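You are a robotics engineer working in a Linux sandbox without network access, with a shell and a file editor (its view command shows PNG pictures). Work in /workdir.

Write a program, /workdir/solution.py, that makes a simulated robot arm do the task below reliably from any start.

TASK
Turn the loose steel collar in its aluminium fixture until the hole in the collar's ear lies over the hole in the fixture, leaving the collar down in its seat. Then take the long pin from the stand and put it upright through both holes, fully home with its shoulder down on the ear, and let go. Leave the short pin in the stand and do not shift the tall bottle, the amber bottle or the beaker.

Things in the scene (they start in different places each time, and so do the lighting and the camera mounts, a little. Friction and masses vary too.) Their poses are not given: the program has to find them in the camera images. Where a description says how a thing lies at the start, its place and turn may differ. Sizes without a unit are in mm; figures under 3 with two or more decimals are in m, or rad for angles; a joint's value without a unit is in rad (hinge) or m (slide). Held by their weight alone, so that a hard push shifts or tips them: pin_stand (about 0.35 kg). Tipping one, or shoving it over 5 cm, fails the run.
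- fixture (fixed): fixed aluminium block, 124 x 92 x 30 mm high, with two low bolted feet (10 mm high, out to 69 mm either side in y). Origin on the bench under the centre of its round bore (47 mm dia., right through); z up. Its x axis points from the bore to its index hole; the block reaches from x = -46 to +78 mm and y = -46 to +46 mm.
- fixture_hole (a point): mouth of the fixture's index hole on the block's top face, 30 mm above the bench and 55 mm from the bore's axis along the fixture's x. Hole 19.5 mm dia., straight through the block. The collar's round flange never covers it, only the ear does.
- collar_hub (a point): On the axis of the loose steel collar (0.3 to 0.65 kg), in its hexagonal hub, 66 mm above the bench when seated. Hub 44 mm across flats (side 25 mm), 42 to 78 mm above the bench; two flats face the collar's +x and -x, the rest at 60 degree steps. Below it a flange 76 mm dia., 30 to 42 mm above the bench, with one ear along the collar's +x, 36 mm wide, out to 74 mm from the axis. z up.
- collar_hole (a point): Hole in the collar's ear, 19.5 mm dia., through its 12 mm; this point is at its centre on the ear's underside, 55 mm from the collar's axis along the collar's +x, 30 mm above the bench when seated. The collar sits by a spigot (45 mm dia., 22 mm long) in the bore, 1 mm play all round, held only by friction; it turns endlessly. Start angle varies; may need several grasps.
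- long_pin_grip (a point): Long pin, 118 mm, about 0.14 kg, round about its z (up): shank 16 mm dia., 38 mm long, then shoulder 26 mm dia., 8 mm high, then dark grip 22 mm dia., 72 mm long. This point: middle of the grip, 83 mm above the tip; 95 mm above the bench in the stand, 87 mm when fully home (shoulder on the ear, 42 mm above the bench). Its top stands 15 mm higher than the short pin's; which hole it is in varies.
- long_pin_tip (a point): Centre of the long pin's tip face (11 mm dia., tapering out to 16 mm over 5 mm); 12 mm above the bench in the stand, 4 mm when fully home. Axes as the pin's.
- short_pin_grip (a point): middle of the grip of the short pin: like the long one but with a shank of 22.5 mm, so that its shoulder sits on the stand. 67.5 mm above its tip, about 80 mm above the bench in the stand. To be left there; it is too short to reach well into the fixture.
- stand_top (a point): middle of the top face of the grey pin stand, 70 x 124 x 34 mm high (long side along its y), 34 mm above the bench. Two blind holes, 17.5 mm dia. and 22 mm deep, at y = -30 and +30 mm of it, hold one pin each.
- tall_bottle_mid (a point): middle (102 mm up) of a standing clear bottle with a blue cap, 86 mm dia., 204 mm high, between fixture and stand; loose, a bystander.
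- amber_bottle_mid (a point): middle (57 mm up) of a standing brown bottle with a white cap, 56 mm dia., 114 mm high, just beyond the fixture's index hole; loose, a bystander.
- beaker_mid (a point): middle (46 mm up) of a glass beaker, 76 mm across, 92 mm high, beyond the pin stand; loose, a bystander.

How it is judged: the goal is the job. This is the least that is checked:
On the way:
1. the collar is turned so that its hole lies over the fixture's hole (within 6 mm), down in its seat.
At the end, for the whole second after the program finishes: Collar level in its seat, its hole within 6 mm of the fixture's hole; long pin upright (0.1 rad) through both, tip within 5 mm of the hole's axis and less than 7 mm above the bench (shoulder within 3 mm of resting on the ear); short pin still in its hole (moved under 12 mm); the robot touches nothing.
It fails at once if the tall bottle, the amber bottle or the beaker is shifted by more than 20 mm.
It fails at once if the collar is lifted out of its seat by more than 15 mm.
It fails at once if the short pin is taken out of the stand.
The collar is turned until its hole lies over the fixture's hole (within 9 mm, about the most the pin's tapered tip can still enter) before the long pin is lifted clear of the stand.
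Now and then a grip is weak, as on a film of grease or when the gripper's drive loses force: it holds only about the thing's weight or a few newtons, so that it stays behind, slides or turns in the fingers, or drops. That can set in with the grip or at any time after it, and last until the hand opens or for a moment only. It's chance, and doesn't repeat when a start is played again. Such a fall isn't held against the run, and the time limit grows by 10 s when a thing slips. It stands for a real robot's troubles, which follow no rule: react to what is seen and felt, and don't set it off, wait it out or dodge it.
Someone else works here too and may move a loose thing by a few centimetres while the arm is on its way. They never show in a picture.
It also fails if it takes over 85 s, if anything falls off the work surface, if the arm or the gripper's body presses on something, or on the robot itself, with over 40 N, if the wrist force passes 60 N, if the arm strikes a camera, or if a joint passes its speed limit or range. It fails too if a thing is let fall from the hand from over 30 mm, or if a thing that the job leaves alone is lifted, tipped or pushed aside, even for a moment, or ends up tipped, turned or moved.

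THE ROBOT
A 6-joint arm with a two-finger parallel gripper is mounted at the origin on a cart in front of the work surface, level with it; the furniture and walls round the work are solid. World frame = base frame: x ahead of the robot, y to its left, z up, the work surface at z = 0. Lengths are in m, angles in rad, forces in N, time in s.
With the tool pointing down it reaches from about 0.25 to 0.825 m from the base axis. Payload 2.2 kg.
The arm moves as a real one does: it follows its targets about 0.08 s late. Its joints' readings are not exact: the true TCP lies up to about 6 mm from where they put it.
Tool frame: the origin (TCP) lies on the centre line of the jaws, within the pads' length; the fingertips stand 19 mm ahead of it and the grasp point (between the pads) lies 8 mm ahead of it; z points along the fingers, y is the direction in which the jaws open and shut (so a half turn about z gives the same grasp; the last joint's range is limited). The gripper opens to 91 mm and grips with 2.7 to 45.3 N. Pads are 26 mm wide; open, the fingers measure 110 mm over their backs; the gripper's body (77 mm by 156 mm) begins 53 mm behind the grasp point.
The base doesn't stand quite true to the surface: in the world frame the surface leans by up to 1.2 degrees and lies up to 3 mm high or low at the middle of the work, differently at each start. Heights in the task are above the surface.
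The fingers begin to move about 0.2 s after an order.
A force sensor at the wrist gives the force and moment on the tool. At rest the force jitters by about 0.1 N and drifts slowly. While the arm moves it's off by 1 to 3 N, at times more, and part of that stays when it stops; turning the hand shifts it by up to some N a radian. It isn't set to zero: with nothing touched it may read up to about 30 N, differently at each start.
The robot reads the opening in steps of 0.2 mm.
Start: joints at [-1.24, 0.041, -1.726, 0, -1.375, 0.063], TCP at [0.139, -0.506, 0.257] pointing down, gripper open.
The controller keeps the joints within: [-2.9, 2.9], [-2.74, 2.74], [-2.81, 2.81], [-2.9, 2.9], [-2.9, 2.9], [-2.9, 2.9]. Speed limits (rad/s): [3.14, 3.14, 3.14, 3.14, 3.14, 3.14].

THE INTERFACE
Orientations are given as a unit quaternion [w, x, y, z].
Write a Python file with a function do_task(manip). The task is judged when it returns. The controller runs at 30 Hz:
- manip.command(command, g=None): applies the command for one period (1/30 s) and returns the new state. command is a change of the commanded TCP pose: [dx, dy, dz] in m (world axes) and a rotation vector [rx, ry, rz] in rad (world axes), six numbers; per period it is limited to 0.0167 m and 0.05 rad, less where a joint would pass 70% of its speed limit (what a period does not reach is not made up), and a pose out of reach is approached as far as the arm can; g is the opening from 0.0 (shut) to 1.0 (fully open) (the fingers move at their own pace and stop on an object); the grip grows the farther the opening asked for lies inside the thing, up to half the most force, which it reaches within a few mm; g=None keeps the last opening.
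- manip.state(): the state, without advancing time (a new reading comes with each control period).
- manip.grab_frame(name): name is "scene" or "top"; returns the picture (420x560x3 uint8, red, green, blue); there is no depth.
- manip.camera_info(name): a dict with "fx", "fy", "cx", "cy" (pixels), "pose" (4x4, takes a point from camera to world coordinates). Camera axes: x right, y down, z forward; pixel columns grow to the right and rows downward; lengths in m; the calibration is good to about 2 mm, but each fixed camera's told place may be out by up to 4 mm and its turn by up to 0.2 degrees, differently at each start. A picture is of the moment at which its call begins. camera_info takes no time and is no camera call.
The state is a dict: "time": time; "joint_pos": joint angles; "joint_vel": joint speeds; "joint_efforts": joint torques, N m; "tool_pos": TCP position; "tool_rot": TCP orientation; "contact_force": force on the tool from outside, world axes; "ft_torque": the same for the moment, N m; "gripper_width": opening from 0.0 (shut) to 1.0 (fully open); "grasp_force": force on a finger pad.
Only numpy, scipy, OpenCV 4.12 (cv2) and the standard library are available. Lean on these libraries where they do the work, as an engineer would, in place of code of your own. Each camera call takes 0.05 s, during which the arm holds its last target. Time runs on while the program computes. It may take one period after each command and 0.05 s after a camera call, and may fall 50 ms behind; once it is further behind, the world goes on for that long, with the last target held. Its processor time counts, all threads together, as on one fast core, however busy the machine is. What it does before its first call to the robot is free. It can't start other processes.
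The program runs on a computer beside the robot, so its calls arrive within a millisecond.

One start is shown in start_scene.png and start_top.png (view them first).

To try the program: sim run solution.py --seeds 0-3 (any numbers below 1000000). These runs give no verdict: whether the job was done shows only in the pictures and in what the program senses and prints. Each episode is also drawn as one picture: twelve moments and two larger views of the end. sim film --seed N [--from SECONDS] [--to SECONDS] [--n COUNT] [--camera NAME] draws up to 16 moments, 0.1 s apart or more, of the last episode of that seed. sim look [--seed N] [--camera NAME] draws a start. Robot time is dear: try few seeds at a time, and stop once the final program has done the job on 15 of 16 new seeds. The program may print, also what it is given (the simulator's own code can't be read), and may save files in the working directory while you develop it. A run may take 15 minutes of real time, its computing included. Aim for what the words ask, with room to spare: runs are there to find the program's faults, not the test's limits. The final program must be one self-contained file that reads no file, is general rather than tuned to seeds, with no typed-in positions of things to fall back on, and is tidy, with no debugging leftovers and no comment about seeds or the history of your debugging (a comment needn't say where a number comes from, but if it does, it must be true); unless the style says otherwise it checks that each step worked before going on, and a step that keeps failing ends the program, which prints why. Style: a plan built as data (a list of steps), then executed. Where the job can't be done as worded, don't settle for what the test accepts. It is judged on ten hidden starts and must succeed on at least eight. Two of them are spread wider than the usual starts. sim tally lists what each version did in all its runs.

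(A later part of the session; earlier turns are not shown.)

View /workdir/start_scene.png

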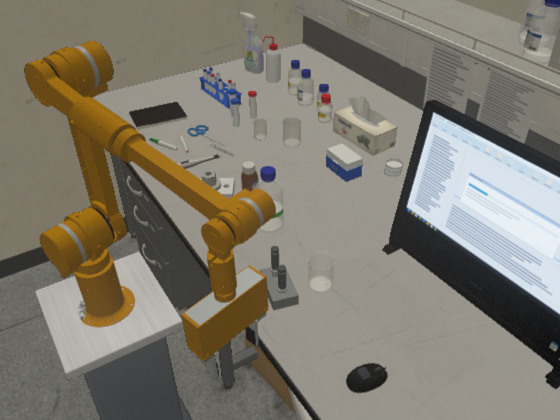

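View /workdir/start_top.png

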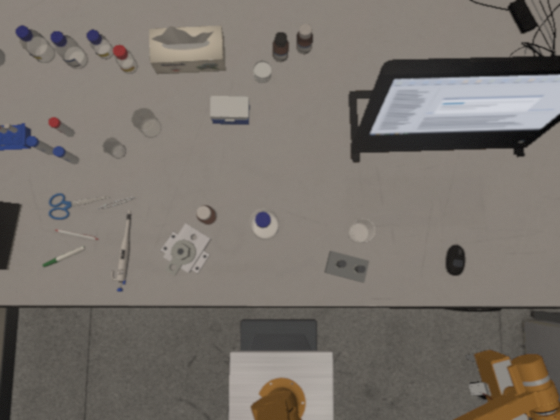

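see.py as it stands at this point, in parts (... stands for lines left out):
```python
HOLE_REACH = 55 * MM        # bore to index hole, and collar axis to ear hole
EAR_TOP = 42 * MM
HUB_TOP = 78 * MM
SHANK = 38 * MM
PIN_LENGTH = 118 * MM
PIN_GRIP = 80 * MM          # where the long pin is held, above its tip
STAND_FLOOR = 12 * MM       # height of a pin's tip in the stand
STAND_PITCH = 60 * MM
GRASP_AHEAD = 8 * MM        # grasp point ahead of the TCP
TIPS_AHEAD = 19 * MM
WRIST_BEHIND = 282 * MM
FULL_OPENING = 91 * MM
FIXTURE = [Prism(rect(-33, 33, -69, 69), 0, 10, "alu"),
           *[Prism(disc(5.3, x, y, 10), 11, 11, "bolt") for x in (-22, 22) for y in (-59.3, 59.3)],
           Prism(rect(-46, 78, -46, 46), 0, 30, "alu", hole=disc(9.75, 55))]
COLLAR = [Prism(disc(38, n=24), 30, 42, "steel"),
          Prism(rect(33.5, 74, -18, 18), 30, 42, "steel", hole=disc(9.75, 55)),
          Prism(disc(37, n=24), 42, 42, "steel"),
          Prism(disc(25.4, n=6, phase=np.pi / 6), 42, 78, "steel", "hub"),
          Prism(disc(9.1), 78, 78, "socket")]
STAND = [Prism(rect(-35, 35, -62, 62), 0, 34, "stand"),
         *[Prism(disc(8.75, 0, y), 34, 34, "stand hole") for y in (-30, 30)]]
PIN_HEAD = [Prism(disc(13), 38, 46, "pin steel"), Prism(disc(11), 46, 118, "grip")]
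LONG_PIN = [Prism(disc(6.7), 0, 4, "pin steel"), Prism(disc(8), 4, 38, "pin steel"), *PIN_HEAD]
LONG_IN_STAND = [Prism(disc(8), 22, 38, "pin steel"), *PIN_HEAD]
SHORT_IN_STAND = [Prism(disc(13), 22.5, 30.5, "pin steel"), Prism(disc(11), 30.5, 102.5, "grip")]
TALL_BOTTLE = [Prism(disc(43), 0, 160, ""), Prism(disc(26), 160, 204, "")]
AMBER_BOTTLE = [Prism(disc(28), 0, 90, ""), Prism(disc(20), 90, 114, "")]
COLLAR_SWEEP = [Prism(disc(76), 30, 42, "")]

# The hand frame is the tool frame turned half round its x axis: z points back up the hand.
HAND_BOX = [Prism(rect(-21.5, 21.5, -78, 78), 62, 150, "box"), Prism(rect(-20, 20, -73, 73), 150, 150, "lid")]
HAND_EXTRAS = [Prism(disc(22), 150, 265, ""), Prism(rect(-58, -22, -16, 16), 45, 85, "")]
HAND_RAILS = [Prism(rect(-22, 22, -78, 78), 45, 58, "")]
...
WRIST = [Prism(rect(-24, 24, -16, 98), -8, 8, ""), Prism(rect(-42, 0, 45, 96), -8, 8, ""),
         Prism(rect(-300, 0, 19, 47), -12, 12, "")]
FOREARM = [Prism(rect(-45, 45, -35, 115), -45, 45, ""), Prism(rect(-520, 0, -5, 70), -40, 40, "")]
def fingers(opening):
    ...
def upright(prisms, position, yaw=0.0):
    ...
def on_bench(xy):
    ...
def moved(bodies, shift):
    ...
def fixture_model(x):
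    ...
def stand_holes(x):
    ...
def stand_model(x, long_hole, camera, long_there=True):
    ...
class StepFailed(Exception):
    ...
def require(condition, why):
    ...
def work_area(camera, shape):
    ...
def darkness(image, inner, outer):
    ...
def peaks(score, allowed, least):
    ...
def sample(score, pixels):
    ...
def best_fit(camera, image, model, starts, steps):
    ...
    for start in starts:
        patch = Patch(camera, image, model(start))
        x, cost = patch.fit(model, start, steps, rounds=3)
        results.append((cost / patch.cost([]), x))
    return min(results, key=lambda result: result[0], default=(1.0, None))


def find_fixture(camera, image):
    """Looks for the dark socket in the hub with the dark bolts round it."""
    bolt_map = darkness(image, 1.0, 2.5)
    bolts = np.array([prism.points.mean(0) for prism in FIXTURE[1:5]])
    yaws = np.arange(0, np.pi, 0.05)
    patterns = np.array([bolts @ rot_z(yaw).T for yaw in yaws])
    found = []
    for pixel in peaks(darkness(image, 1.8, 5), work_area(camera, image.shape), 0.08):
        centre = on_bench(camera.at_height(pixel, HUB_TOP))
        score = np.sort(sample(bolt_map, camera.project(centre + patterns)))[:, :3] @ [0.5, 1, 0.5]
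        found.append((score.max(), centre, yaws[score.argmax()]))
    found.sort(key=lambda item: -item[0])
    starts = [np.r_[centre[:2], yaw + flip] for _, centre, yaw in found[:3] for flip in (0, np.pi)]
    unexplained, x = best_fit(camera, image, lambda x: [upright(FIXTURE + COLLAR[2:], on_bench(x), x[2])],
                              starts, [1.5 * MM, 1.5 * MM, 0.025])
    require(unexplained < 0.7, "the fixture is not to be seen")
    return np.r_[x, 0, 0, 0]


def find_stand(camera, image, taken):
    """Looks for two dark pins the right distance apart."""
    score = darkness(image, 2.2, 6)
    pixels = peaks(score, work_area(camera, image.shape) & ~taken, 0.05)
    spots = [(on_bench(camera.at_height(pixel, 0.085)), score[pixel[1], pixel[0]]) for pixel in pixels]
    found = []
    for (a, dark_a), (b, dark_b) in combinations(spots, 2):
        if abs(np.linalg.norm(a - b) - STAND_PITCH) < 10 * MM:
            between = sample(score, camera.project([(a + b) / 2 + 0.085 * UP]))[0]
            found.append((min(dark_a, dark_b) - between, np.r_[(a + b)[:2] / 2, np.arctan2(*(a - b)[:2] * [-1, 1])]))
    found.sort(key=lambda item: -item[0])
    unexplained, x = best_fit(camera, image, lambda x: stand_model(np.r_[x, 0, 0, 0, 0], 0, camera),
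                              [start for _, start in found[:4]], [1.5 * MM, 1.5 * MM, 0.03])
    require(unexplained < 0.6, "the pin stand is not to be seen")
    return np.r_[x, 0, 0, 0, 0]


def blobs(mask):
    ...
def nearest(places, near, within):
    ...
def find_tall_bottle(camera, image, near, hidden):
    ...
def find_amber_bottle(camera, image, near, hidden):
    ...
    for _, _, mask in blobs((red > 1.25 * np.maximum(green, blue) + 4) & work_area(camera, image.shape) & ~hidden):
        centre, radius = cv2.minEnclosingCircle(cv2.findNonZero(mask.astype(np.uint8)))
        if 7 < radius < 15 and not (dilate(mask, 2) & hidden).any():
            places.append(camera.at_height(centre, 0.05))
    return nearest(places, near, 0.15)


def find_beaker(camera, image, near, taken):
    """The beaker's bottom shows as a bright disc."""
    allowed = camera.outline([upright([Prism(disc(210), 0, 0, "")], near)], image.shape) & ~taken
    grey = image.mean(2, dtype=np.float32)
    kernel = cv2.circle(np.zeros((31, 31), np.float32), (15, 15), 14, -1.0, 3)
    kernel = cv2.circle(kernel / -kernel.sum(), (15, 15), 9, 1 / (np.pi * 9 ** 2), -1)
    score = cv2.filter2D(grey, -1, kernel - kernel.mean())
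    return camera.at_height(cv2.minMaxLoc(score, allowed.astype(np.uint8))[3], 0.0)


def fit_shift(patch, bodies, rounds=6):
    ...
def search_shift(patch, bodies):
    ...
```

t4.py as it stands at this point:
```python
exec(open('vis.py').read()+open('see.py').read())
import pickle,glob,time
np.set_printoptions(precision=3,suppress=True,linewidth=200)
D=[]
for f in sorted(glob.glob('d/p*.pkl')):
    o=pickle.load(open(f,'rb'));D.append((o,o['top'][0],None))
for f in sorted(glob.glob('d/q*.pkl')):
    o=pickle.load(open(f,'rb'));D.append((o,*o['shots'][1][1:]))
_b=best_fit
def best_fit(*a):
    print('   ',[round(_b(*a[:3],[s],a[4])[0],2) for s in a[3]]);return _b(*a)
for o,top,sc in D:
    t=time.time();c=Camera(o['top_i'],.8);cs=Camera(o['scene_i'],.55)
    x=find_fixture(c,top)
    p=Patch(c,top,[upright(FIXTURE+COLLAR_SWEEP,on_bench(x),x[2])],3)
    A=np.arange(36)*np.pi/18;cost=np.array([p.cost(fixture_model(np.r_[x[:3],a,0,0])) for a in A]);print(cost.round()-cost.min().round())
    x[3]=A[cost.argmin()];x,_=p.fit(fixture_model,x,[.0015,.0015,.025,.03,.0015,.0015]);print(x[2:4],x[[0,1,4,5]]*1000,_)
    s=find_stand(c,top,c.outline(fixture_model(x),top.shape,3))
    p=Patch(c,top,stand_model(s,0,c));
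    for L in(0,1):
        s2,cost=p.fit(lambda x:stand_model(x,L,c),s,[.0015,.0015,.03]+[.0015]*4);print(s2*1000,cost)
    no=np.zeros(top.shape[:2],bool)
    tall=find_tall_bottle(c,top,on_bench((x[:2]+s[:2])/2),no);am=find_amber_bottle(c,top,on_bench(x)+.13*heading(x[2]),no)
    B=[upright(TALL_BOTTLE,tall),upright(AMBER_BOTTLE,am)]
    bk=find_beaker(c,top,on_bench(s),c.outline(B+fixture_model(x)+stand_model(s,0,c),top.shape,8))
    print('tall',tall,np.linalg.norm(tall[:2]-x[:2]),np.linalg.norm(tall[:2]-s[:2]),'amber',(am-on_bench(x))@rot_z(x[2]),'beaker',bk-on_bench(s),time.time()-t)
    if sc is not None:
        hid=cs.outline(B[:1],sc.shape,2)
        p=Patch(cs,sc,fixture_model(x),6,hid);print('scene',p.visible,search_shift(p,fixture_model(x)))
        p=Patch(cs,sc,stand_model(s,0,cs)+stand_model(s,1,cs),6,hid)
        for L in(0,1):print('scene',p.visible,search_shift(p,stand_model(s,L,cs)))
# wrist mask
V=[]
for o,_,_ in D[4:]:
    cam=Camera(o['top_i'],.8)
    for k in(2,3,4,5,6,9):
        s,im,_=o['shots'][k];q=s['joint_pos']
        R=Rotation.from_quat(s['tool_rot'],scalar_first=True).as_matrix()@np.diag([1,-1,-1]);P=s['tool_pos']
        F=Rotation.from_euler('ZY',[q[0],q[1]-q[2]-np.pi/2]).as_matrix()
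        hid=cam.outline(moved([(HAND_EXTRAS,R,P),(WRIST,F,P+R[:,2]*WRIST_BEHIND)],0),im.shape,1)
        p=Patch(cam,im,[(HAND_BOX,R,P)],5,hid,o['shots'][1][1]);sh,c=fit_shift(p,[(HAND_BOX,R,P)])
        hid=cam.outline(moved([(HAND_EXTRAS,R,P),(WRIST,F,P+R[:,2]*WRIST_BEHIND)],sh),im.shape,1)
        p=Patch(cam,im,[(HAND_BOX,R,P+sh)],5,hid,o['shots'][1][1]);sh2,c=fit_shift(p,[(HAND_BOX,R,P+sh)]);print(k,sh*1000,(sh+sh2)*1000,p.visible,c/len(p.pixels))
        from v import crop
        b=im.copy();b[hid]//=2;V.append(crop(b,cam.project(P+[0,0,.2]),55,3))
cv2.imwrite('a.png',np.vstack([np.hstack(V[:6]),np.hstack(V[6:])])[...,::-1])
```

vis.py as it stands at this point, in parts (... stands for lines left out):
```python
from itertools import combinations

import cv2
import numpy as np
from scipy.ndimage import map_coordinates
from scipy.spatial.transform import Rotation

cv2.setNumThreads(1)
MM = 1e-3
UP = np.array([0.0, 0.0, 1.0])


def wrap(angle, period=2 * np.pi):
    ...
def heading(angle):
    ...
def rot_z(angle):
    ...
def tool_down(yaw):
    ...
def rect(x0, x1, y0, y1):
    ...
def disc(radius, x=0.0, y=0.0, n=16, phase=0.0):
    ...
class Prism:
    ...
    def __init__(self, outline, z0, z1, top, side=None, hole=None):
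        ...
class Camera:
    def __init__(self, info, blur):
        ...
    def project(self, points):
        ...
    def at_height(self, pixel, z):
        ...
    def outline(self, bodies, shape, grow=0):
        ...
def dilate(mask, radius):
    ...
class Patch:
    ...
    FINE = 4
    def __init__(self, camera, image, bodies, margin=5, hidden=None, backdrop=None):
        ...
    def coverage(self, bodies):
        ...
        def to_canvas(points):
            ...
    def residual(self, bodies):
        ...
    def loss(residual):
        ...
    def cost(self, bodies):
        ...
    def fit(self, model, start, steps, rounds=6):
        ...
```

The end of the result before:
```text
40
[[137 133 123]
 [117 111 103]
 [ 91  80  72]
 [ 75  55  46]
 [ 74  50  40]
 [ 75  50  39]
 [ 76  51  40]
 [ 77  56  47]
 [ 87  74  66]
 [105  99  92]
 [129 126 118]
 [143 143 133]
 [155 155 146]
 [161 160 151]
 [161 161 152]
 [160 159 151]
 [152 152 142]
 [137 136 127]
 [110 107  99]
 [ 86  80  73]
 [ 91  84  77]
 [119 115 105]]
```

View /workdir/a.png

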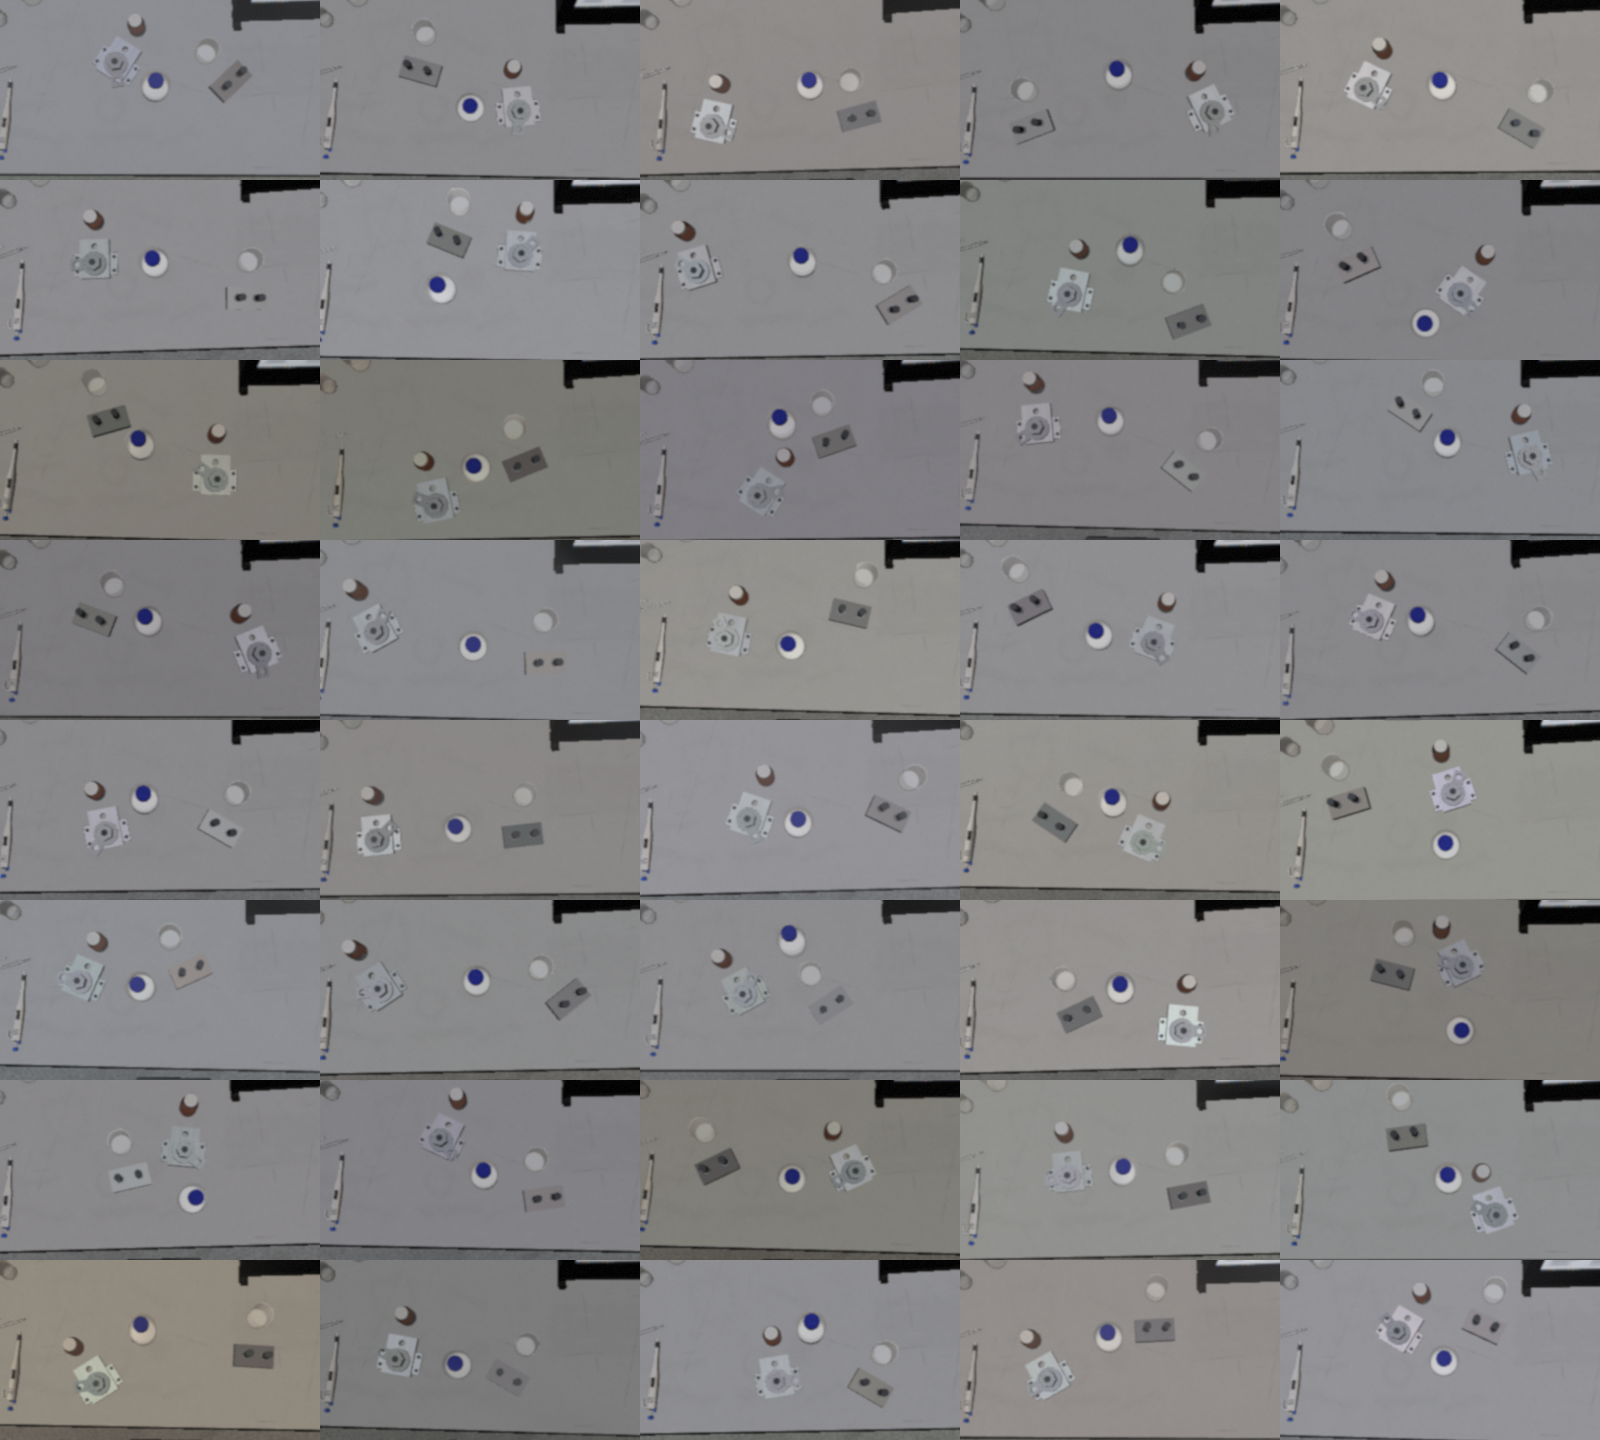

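```bash
cd /workdir; python3 - <<'E'
s=open('see.py').read()
a=s.index('def find_fixture');b=s.index('def find_stand')
s=s[:a]+'''def pairs_apart(camera, pixels, height, distance, tolerance):
    """The pairs of pixels, as places on the bench, that lie the given distance apart at that height."""
    places = [on_bench(camera.at_height(pixel, height)) for pixel in pixels]
    return [(places[i], places[j]) for i, j in sorted(KDTree(places).query_pairs(distance + tolerance))
            if np.linalg.norm(places[i] - places[j]) > distance - tolerance] if places else []


def find_fixture(camera, image):
    """Looks for the pattern of the four dark bolts, of which the ear may hide one."""
    score = darkness(image, 0.8, 2.2)
    bolts = np.array([prism.points.mean(0) for prism in FIXTURE[1:5]])
    found = []
    for a, b in pairs_apart(camera, peaks(score, work_area(camera, image.shape), 0.04), bolts[0, 2], 44 * MM, 5 * MM):
        yaw = np.arctan2(b[1] - a[1], b[0] - a[0]) + np.array([-0.06, 0, 0.06, np.pi - 0.06, np.pi, np.pi + 0.06])
        for turn in yaw:
            centre = (a + b) / 2 + bolts[0, 1] * heading(turn + np.pi / 2)
            seen = np.sort(sample(score, camera.project(centre + bolts @ rot_z(turn).T)))
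            found.append((seen[:2] @ [0.5, 1], np.r_[centre[:2], turn]))
    starts = [x + [0, 0, flip] for x in strongest(found, 4) for flip in (0, np.pi)]
    unexplained, x = best_fit(camera, image, lambda x: [upright(FIXTURE + COLLAR[2:], on_bench(x), x[2])],
                              starts, [1.5 * MM, 1.5 * MM, 0.025])
    require(unexplained < 0.7, "the fixture is not to be seen")
    return np.r_[x, 0, 0, 0]


def strongest(found, count):
    """The best few of (score, pose), no two in the same place."""
    kept = []
    for _, x in sorted(found, key=lambda item: -item[0]):
        if len(kept) < count and all(np.linalg.norm(x[:2] - other[:2]) > 15 * MM for other in kept):
            kept.append(x)
    return kept


def find_stand(camera, image, taken):
    """Looks for two dark pins the right distance apart."""
    score = darkness(image, 2.0, 4.5)
    pixels = peaks(score, work_area(camera, image.shape) & ~taken, 0.03)
    found = []
    for a, b in pairs_apart(camera, pixels, 0.085, STAND_PITCH, 10 * MM):
        first, second, between = sample(score, camera.project(np.array([a, b, (a + b) / 2]) + 0.085 * UP))
        yaw = np.arctan2(b[1] - a[1], b[0] - a[0]) + np.pi / 2
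        found.append((min(first, second) - between, np.r_[(a + b)[:2] / 2, wrap(yaw, np.pi)]))
    unexplained, x = best_fit(camera, image, lambda x: stand_model(np.r_[x, 0, 0, 0, 0], 0, camera),
                              strongest(found, 4), [1.5 * MM, 1.5 * MM, 0.03])
    require(unexplained < 0.6, "the pin stand is not to be seen")
    return np.r_[x, 0, 0, 0, 0]


def find_bottle(camera, image, prisms, channel, height, near, within):
    """Finds the bottle whose part at the given height is the strongest spot of a colour near a place."""
    logs = np.log(image.astype(np.float32) + 10)
    logs -= np.median(logs[::4, ::4], axis=(0, 1))
    tint = logs[..., channel] - np.delete(logs, channel, 2).max(2)
    allowed = camera.outline([upright([Prism(disc(within / MM), 0, 0, "")], near + height * UP)], image.shape)
    _, strength, _, pixel = cv2.minMaxLoc(cv2.GaussianBlur(tint, (0, 0), 4), None, ) if False else cv2.minMaxLoc(
        cv2.GaussianBlur(tint, (0, 0), 4), (allowed & work_area(camera, image.shape)).astype(np.uint8))
    require(strength > 0.05, "a bottle is not to be seen")
    start = camera.at_height(pixel, height)[:2]
    patch = Patch(camera, image, [upright(prisms, on_bench(start))], 8)
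    starts = [start + 12 * MM * np.array([u, v]) for u in (-1, 0, 1) for v in (-1, 0, 1)]
    start = min(starts, key=lambda xy: patch.cost([upright(prisms, on_bench(xy))]))
    return on_bench(patch.fit(lambda xy: [upright(prisms, on_bench(xy))], start, [2 * MM] * 2)[0])


'''.replace("cv2.minMaxLoc(cv2.GaussianBlur(tint, (0, 0), 4), None, ) if False else ","")+s[s.index('def find_beaker'):]
s=s.replace('''TALL_BOTTLE = [Prism(disc(43), 0, 160, ""), Prism(disc(26), 160, 204, "")]
AMBER_BOTTLE = [Prism(disc(28), 0, 90, ""), Prism(disc(20), 90, 114, "")]''','''TALL_BOTTLE = [Prism(disc(43), 0, 160, "bench glass"), Prism(disc(23), 175, 204, "cap")]
AMBER_BOTTLE = [Prism(disc(28), 0, 80, "glass"), Prism(disc(19.5), 92, 114, "cap")]''').replace("bench glass","glass")
open('see.py','w').write(s)
E
sed -i 's/^from scipy.spatial.transform/from scipy.spatial import KDTree\n&/; /^from itertools/,+1d' vis.py
python3 - <<'E'
s=open('/workdir/t4.py').read()
s=s.replace("tall=find_tall_bottle(c,top,on_bench((x[:2]+s[:2])/2),no);am=find_amber_bottle(c,top,on_bench(x)+.13*heading(x[2]),no)","tall=find_bottle(c,top,TALL_BOTTLE,2,.2,on_bench((x[:2]+s[:2])/2),.3);am=find_bottle(c,top,AMBER_BOTTLE,0,.05,on_bench(x)+.13*heading(x[2]),.12)")
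s=s.replace("s=find_stand(c,top,c.outline(fixture_model(x),top.shape,3))","s=find_stand(c,top,c.outline(fixture_model(x),top.shape,3))")
open('/workdir/t4.py','w').write(s)
E
cat > t5.py <<'E'
exec(open('vis.py').read()+open('see.py').read())
import pickle,glob,time
np.set_printoptions(precision=3,suppress=True,linewidth=200)
o=pickle.load(open(sorted(glob.glob('d/p*.pkl'))[2],'rb'));c=Camera(o['top_i'],.8)
_b=best_fit
def best_fit(*a):
    print([round(_b(*a[:3],[s],a[4])[0],2) for s in a[3]],end=' ');return _b(*a)
V=[]
for f in sorted(glob.glob('L/t*.png')):
    top=cv2.imread(f)[...,::-1].copy();print(f,end=' ')
    x=find_fixture(c,top)
    p=Patch(c,top,[upright(FIXTURE+COLLAR_SWEEP,on_bench(x),x[2])],3)
    A=np.arange(36)*np.pi/18;cost=np.array([p.cost(fixture_model(np.r_[x[:3],a,0,0])) for a in A])
    x[3]=A[cost.argmin()];mg=cost[abs(wrap(A-x[3]))>.5].min()-cost.min();x,_=p.fit(fixture_model,x,[.0015,.0015,.025,.03,.0015,.0015])
    am=find_bottle(c,top,AMBER_BOTTLE,0,.05,on_bench(x)+.13*heading(x[2]),.12)
    tall=find_bottle(c,top,TALL_BOTTLE,2,.2,on_bench(x),.45)
    B=[upright(TALL_BOTTLE,tall),upright(AMBER_BOTTLE,am)]
    s=find_stand(c,top,c.outline(fixture_model(x)+B,top.shape,2))
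    bk=find_beaker(c,top,on_bench(s),c.outline(B+fixture_model(x)+stand_model(s,0,c),top.shape,8))
    print('mg %.0f turn %.2f tall %.3f'%(mg,wrap(x[2]-x[3]),np.linalg.norm(tall[:2]-x[:2])),((am-on_bench(x))@rot_z(x[2]))[:2])
    im=cv2.resize(top,None,fx=2,fy=2,interpolation=cv2.INTER_CUBIC)
    for pr,R,P in [upright(FIXTURE[-1:],on_bench(x),x[2]),upright(COLLAR[1:2],on_bench(x),x[3]),upright(STAND[:1],on_bench(s),s[2]),upright(TALL_BOTTLE[1:],tall),upright(AMBER_BOTTLE[1:],am),upright([Prism(disc(38),0,0,'')],bk)]:
        pts=pr[0].points;pts=pts[len(pts)//2:];cv2.polylines(im,[((c.project(pts@R.T+P)*2+.5)*16).astype(np.int32)],True,(255,0,0),1,cv2.LINE_AA,4)
    V.append(cv2.resize(im[260:620,240:880],None,fx=.65,fy=.65,interpolation=cv2.INTER_AREA))
cv2.imwrite('b.png',np.vstack([np.hstack(V[i:i+5]) for i in range(0,40,5)])[...,::-1])
E
export OMP_NUM_THREADS=1; python3 t4.py;python3 t5.py
```

View /workdir/a.png

View /workdir/b.png

```text
    [0.24, 0.52, 0.55, 0.59, 0.47, 0.46, 0.92, 0.9]
[310. 353. 313. 280. 266. 271. 331. 340. 293. 264. 238. 243. 258. 235. 192. 126.   0. 122. 172. 186. 236. 229. 219. 239. 284. 297. 289. 273. 250. 255. 288. 309. 294. 267. 249. 271.]
[0.544 2.807] [ 489.464 -252.217    0.587   -0.009] 144.5983428955078
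    [0.34, 0.17, 0.72, 0.78]
[ 605.487  325.069 -323.27    -0.289   -3.402    3.009    2.919] 72.35110473632812
[ 605.554  325.076 -323.758    1.23    -0.21     0.879   -1.211] 74.78720092773438
tall [0.553 0.058 0.   ] 0.317003187744549 0.2670068185292468 amber [0.146 0.01  0.   ] beaker [ 0.108 -0.044  0.   ] 0.6046774387359619
    [0.65, 0.18, 0.92, 0.91, 0.93, 0.93, 0.91, 0.89]
[239. 274. 276. 256. 232. 205. 206. 202. 200. 184. 149. 156. 159. 133. 121. 103.  18.   0.  78. 124. 151. 170. 157. 163. 194. 215. 216. 226. 178. 194. 210. 233. 243. 245. 243. 238.]
[0.096 2.889] [ 510.155 -202.917   -0.611   -0.097] 174.44659423828125
    [0.34, 0.13, 0.71, 0.79]
[ 529.382  144.504 -290.492   -1.723   -1.325   -1.93    -1.079] 91.46357727050781
[ 529.413  144.511 -283.411   -0.523   -0.038   -3.341   -3.165] 90.07685852050781
tall [ 0.484 -0.001  0.   ] 0.2039226655904208 0.15075673444084647 amber [0.14  0.008 0.   ] beaker [ 0.118 -0.052  0.   ] 0.608832836151123
    [0.56, 0.59, 0.69, 0.69, 0.17, 0.56, 0.89, 0.83]
[461. 434. 450. 482. 488. 483. 446. 409. 446. 483. 507. 506. 470. 418. 436. 476. 501. 493. 469. 399. 375. 412. 360. 288. 192.   0. 170. 316. 391. 481. 452. 427. 450. 492. 545. 543.]
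[5.699 4.373] [534.67  319.948   0.166  -0.595] 214.34446716308594
    [0.6, 0.71, 0.02, 0.35]
[518.928 -83.211 149.975   0.659  -1.427   0.834  -1.339] 31.511680603027344
[518.946 -83.203 150.112   1.745  -2.879  -0.218  -0.666] 32.287906646728516
tall [0.512 0.072 0.   ] 0.24869784911846382 0.1562342196295207 amber [0.141 0.    0.   ] beaker [0.13  0.023 0.   ] 0.5715775489807129
    [0.62, 0.24, 0.8, 0.88, 0.67, 0.67, 0.69, 0.7]
[214. 171. 162. 182. 189. 198. 165. 161. 144. 161. 140. 115.  91.   0.  33.  88. 120. 142. 147. 149. 126. 173. 177. 175. 146. 134. 133. 174. 189. 217. 214. 163. 186. 205. 211. 243.]
[5.792 2.303] [477.566 232.672  -0.146  -0.25 ] 133.56280517578125
    [0.34, 0.05, 0.74, 0.81]
[ 558.017  -50.12  -397.456   -1.872   -0.242    1.506   -1.628] 59.4133186340332
[ 558.146  -50.057 -396.195   -0.458   -1.088   -0.55    -1.611] 59.02813720703125
tall [0.479 0.07  0.   ] 0.16305745079285017 0.14388540396546773 amber [ 0.144 -0.002  0.   ] beaker [ 0.109 -0.066  0.   ] 0.5984823703765869
    [0.64, 0.21, 0.83, 0.84, 0.6, 0.53, 0.55, 0.56]
[269. 260. 248. 223. 226. 214. 201. 194. 171. 174. 190. 146. 130.  92.   9.   0.  90. 122. 155. 176. 174. 193. 237. 237. 219. 205. 190. 193. 205. 237. 252. 264. 258. 246. 253. 276.]
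[6.023 2.537] [ 546.233 -217.925    0.217   -1.004] 172.51840209960938
    [0.35, 0.14, 0.54, 0.71]
[ 624.161  276.412 -578.034   -0.804   -2.231   -0.811   -2.005] 115.44854736328125
[ 624.17   276.458 -578.23     1.623    0.759   -3.661   -5.718] 112.47161865234375
tall [0.472 0.011 0.   ] 0.24085508494213884 0.3033891686489134 amber [0.136 0.002 0.   ] beaker [ 0.119 -0.057  0.   ] 0.5840692520141602
scene 1.0 (array([-0.002, -0.002, -0.004]), 979.2098388671875)
scene 0.6653587443946188 (array([-0.004,  0.003,  0.001]), 248.10507202148438)
scene 0.6653587443946188 (array([-0.006, -0.001, -0.005]), 498.40106201171875)
    [0.61, 0.19, 0.86, 0.87, 0.92, 0.92, 0.94, 0.92]
[437. 372. 356. 355. 372. 381. 365. 338. 359. 323. 211. 198. 143.   0.  87. 160. 197. 252. 275. 283. 289. 321. 340. 361. 350. 319. 312. 307. 337. 373. 416. 409. 418. 459. 431. 441.]
[5.777 2.288] [556.43  181.989   0.544   0.176] 146.41522216796875
    [0.61, 0.12, 0.73, 0.95]
[ 502.85  -214.533 -755.527    0.34     4.128    1.732   -1.676] 66.97351837158203
[ 502.827 -214.53  -755.866    0.796    1.082    0.88     0.76 ] 67.02632141113281
tall [0.583 0.022 0.   ] 0.16197924589333554 0.24808073441725875 amber [0.136 0.002 0.   ] beaker [ 0.088 -0.101  0.   ] 0.5979998111724854
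scene 0.7749576988155669 (array([-0.   , -0.001, -0.001]), 472.07501220703125)
scene 1.0 (array([ 0.001, -0.001, -0.001]), 750.483154296875)
scene 1.0 (array([ 0.001, -0.001, -0.001]), 387.73712158203125)
2 [-2.331 -1.45  -0.307] [-2.363 -1.483 -0.311] 0.5021430926475436 0.19802477730784226
3 [-1.753 -1.751 -0.239] [-1.73  -1.742 -0.236] 0.7067057291666666 0.24763242070546407
4 [-3.785  2.251 -0.437] [-3.893  2.573 -0.446] 0.42216358839050133 0.39846324920654297
5 [-3.883  2.916 -0.441] [-3.597  2.673 -0.409] 0.2826015186530208 0.7708064997307608
6 [-4.092  3.483 -0.459] [-4.236  3.554 -0.476] 0.30926430517711173 0.5550705605841594
9 [-4.088  2.654 -0.469] [-4.039  2.652 -0.463] 0.42874592833876224 0.49771265969996437
2 [-4.73   1.307 -0.516] [-4.787  1.291 -0.522] 0.4847490980649393 0.18825094303033027
3 [-4.125  0.671 -0.445] [-4.12   0.671 -0.444] 0.7225325884543762 0.2815229278249839
4 [-6.435  5.955 -0.75 ] [-6.401  5.977 -0.747] 0.37375040309577556 0.31226868255062284
5 [-6.968  4.532 -0.791] [-7.114  4.528 -0.806] 0.31272838002436054 0.595739496485516
6 [-5.263  8.715 -0.658] [-5.865  7.916 -0.712] 0.3181011535048802 0.4938903553216527
9 [-7.321  5.612 -0.84 ] [-7.321  5.627 -0.841] 0.42467332820906994 0.4253772580246041
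L/t100.png [0.26, 0.63, 0.6, 0.64, 0.7, 0.71, 0.49, 0.54] [0.04, 0.75, 0.83, 0.85] mg 120 turn 2.50 tall 0.152 [0.136 0.008]
L/t101.png [0.55, 0.56, 0.58, 0.6, 0.2, 0.64, 0.78, 0.78] [0.45, 0.58, 0.19, 0.33] mg 66 turn -2.98 tall 0.141 [0.129 0.009]
L/t102.png [0.59, 0.58, 0.96, 0.95, 0.24, 0.69, 0.95, 0.93] [0.35, 0.06, 0.73, 0.8] mg 294 turn 1.71 tall 0.323 [0.132 0.004]
L/t103.png [0.22, 0.67, 0.56, 0.57, 0.88, 0.89, 0.76, 0.75] [0.35, 0.15, 0.83, 0.69] mg 95 turn -2.82 tall 0.310 [ 0.138 -0.008]
L/t104.png [0.2, 0.67, 0.86, 0.85, 0.72, 0.75, 0.72, 0.71] [0.34, 0.05, 0.69, 0.88] mg 289 turn 1.83 tall 0.233 [0.137 0.01 ]
L/t105.png [0.55, 0.3, 0.79, 0.79, 0.78, 0.77, 0.82, 0.8] [0.59, 0.25, 0.76, 0.34] mg 154 turn -1.61 tall 0.189 [ 0.137 -0.001]
L/t106.png [0.58, 0.52, 0.27, 0.58, 0.55, 0.57, 0.82, 0.81] [0.44, 0.34, 0.08, 0.85] mg 130 turn 0.76 tall 0.257 [ 0.132 -0.007]
L/t107.png [0.63, 0.26, 0.76, 0.75, 0.64, 0.55, 0.74, 0.75] [0.34, 0.11, 0.79, 0.71] mg 89 turn -0.81 tall 0.328 [0.135 0.004]
L/t108.png [0.17, 0.64, 0.57, 0.59, 0.77, 0.74, 0.68, 0.69] [0.61, 0.03, 0.35, 0.74] mg 146 turn -2.69 tall 0.228 [ 0.143 -0.   ]
L/t109.png [0.18, 0.66, 0.6, 0.6, 0.73, 0.78, 0.88, 0.87] [0.61, 0.09, 0.35, 0.6] mg 197 turn 1.84 tall 0.128 [0.145 0.005]
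L/t110.png [0.63, 0.2, 0.84, 0.87, 0.75, 0.77, 0.92, 0.93] [0.45, 0.35, 0.05, 0.74] mg 179 turn -0.94 tall 0.250 [ 0.144 -0.002]
L/t111.png [0.52, 0.22, 0.57, 0.6, 0.76, 0.77, 0.95, 0.93] [0.36, 0.8, 0.03, 0.71] mg 219 turn -1.00 tall 0.165 [0.142 0.009]
L/t112.png [0.26, 0.55, 0.96, 0.95, 0.8, 0.81, 0.9, 0.89] [0.6, 0.04, 0.34, 0.75] mg 86 turn 0.80 tall 0.227 [ 0.142 -0.004]
L/t113.png [0.29, 0.71, 0.88, 0.88, 0.74, 0.65, 0.81, 0.75] [0.23, 0.59, 0.35, 0.78] mg 144 turn -2.05 tall 0.234 [ 0.144 -0.002]
L/t114.png [0.53, 0.55, 0.58, 0.24, 0.8, 0.82, 0.58, 0.59] [0.35, 0.25, 0.8, 0.76] mg 86 turn 2.86 tall 0.258 [ 0.136 -0.007]
L/t115.png [0.61, 0.19, 0.82, 0.82, 0.79, 0.75, 0.84, 0.84] [0.61, 0.18, 0.76, 0.35] mg 193 turn -2.93 tall 0.356 [0.136 0.005]
L/t116.png [0.62, 0.27, 0.63, 0.55, 0.8, 0.79, 0.92, 0.9] [0.11, 0.91, 0.81, 0.9] mg 234 turn 0.85 tall 0.311 [ 0.147 -0.007]
L/t117.png [0.63, 0.63, 0.59, 0.26, 0.9, 0.89, 0.82, 0.8] [0.34, 0.06, 0.7, 0.78] mg 52 turn -0.59 tall 0.200 [ 0.138 -0.012]
L/t118.png [0.21, 0.52, 0.52, 0.51, 0.95, 0.91, 0.9, 0.94] [0.34, 0.22, 0.79, 0.74] mg 133 turn 2.23 tall 0.165 [0.13  0.005]
L/t119.png [0.24, 0.7, 0.86, 0.86, 0.89, 0.88, 0.73, 0.71] [0.36, 0.15, 0.83, 0.75] mg 195 turn -1.61 tall 0.158 [0.132 0.012]
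L/t120.png [0.58, 0.59, 0.19, 0.66, 0.66, 0.67, 0.89, 0.88] [0.34, 0.16, 0.76, 0.81] mg 135 turn -2.35 tall 0.161 [0.131 0.007]
L/t121.png [0.26, 0.71, 0.54, 0.54, 0.61, 0.6, 0.89, 0.9] [0.35, 0.72, 0.04, 0.79] mg 245 turn 0.89 tall 0.259 [ 0.134 -0.007]
L/t122.png [0.18, 0.63, 0.6, 0.59, 0.9, 0.9, 0.91, 0.92] [0.11, 0.35, 0.7, 0.89] mg 138 turn 2.45 tall 0.159 [ 0.147 -0.005]
L/t123.png [0.57, 0.59, 0.18, 0.63, 0.67, 0.68, 0.89, 0.91] [0.34, 0.09, 0.72, 0.89] mg 121 turn 1.50 tall 0.147 [ 0.137 -0.005]
L/t124.png [0.23, 0.62, 0.61, 0.6, 0.7, 0.69, 0.91, 0.89] [0.34, 0.15, 0.7, 0.62] mg 271 turn 0.68 tall 0.158 [ 0.137 -0.005]
L/t125.png [0.67, 0.27, 0.68, 0.81, 0.83, 0.83, 0.96, 0.91] [0.17, 0.75, 0.92, 0.9] mg 91 turn -1.73 tall 0.194 [0.136 0.001]
L/t126.png [0.6, 0.6, 0.54, 0.23, 0.59, 0.57, 0.9, 0.89] [0.34, 0.07, 0.82, 0.72] mg 74 turn -1.12 tall 0.302 [ 0.147 -0.003]
L/t127.png [0.26, 0.59, 0.63, 0.74, 0.77, 0.77, 0.66, 0.66] [0.09, 0.76, 0.81, 0.9] mg 81 turn 0.86 tall 0.213 [0.133 0.01 ]
L/t128.png [0.6, 0.15, 0.91, 0.87, 0.54, 0.6, 0.92, 0.86] [0.61, 0.35, 0.7, 0.03] mg 257 turn 1.52 tall 0.223 [ 0.145 -0.004]
L/t129.png [0.59, 0.59, 0.28, 0.61, 0.53, 0.54, 0.57, 0.6] [0.35, 0.07, 0.74, 0.89] mg 107 turn -0.84 tall 0.198 [0.108 0.019]
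L/t130.png [0.58, 0.23, 0.67, 0.81, 0.82, 0.81, 0.77, 0.78] [0.34, 0.15, 0.93, 0.82] mg 56 turn 2.15 tall 0.153 [ 0.131 -0.002]
L/t131.png [0.56, 0.58, 0.58, 0.59, 0.26, 0.53, 0.64, 0.66] [0.35, 0.15, 0.81, 0.77] mg 138 turn 2.01 tall 0.178 [0.137 0.004]
L/t132.png [0.56, 0.57, 0.61, 0.6, 0.65, 0.2, 0.9, 0.91] [0.35, 0.07, 0.69, 0.91] mg 203 turn -1.64 tall 0.185 [0.138 0.009]
L/t133.png [0.21, 0.56, 0.43, 0.42, 0.9, 0.91, 0.95, 0.95] [0.35, 0.06, 0.73, 0.81] mg 47 turn -1.68 tall 0.172 [0.139 0.   ]
L/t134.png [0.18, 0.52, 0.9, 0.89, 0.97, 0.94, 0.7, 0.7] [0.6, 0.04, 0.34, 0.8] mg 203 turn -0.80 tall 0.180 [ 0.134 -0.004]
L/t135.png [0.64, 0.2, 0.87, 0.85, 0.77, 0.76, 0.79, 0.86] [0.61, 0.35, 0.73, 0.06] mg 288 turn -1.15 tall 0.213 [0.135 0.   ]
L/t136.png [0.69, 0.25, 0.84, 0.9, 0.79, 0.81, 0.85, 0.79] [0.35, 0.06, 0.8, 0.89] mg 167 turn -1.28 tall 0.194 [0.139 0.005]
L/t137.png [0.18, 0.64, 0.72, 0.72, 0.73, 0.73, 0.72, 0.7] [0.34, 0.04, 0.8, 0.74] mg 100 turn 1.67 tall 0.190 [ 0.138 -0.009]
L/t138.png [0.67, 0.2, 0.93, 0.91, 0.9, 0.9, 0.76, 0.77] [0.35, 0.06, 0.78, 0.56] mg 169 turn -1.61 tall 0.224 [ 0.137 -0.012]
L/t139.png [0.58, 0.6, 0.54, 0.52, 0.65, 0.2, 0.96, 0.96] [0.6, 0.06, 0.73, 0.82] mg 241 turn -1.28 tall 0.174 [ 0.14  -0.002]
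```

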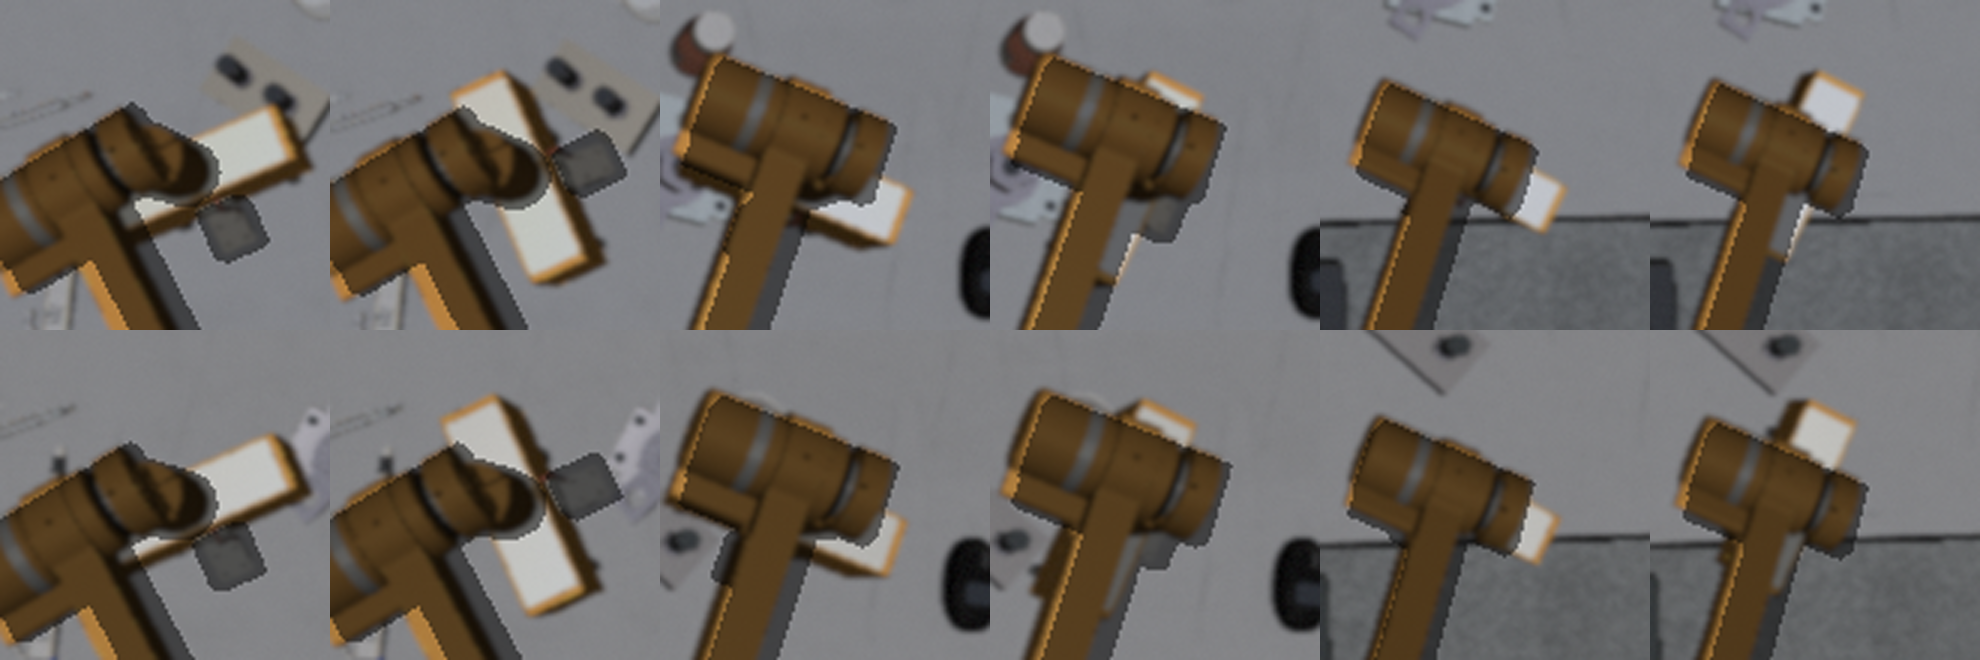

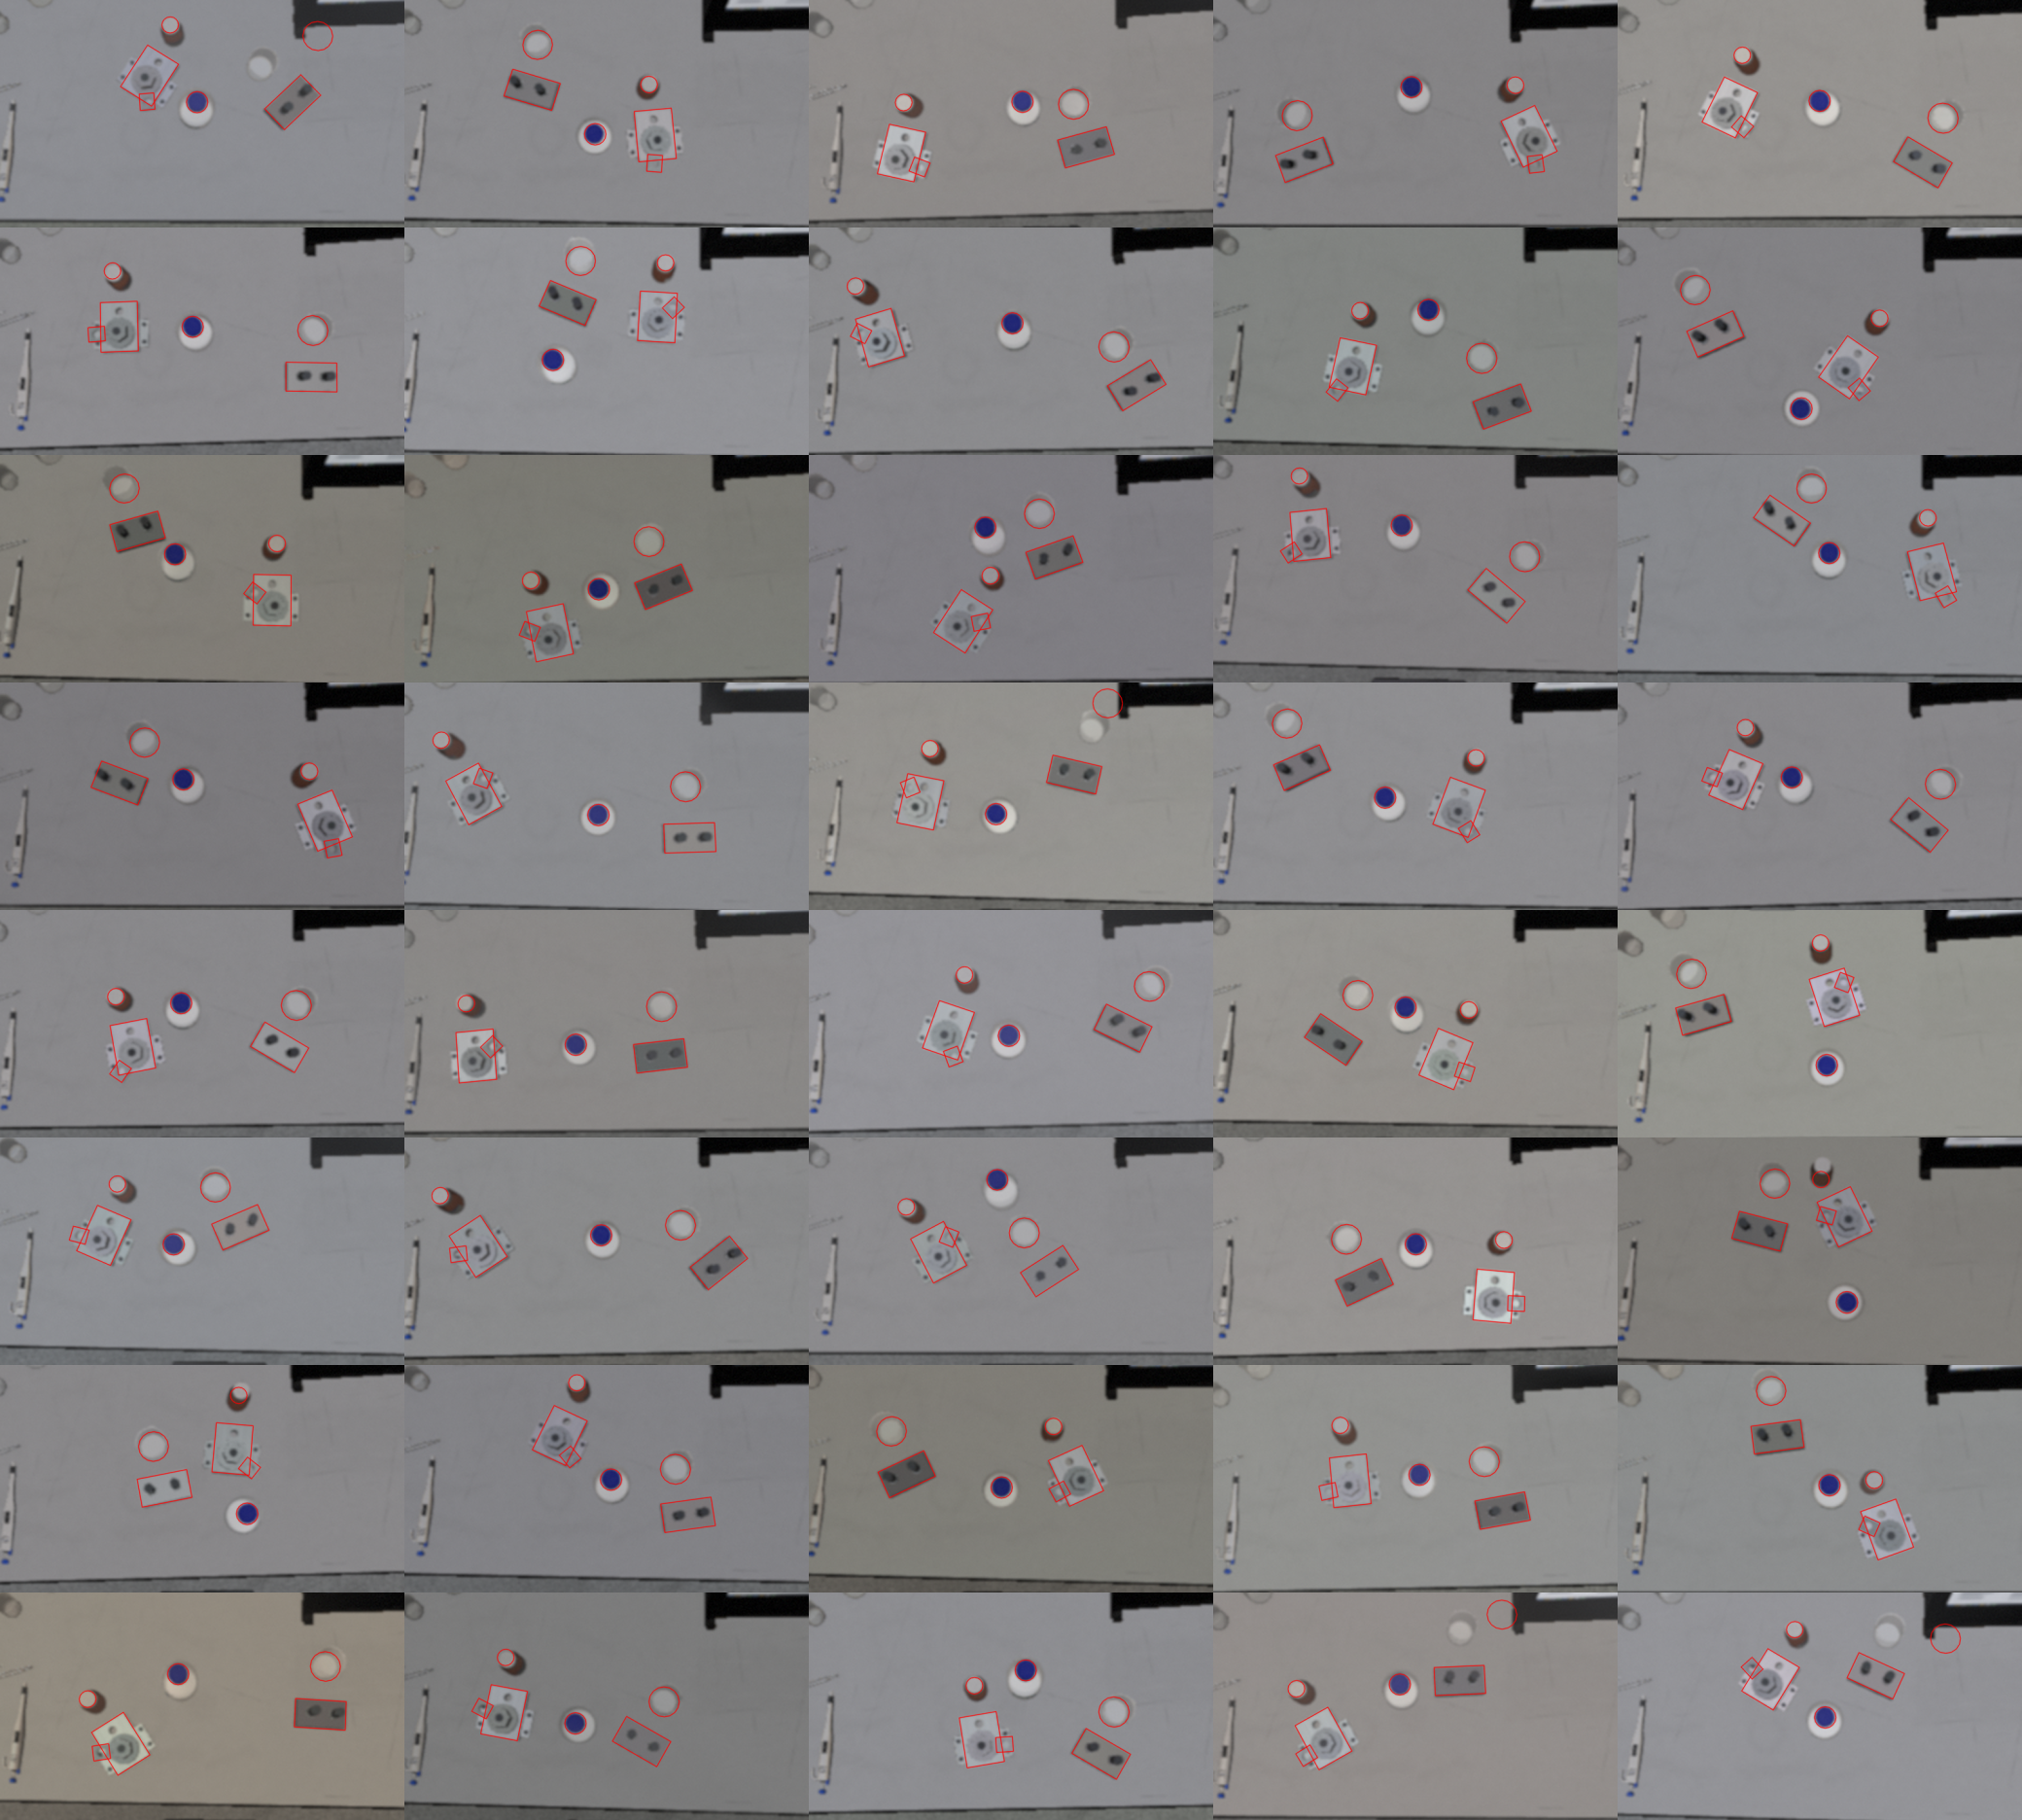

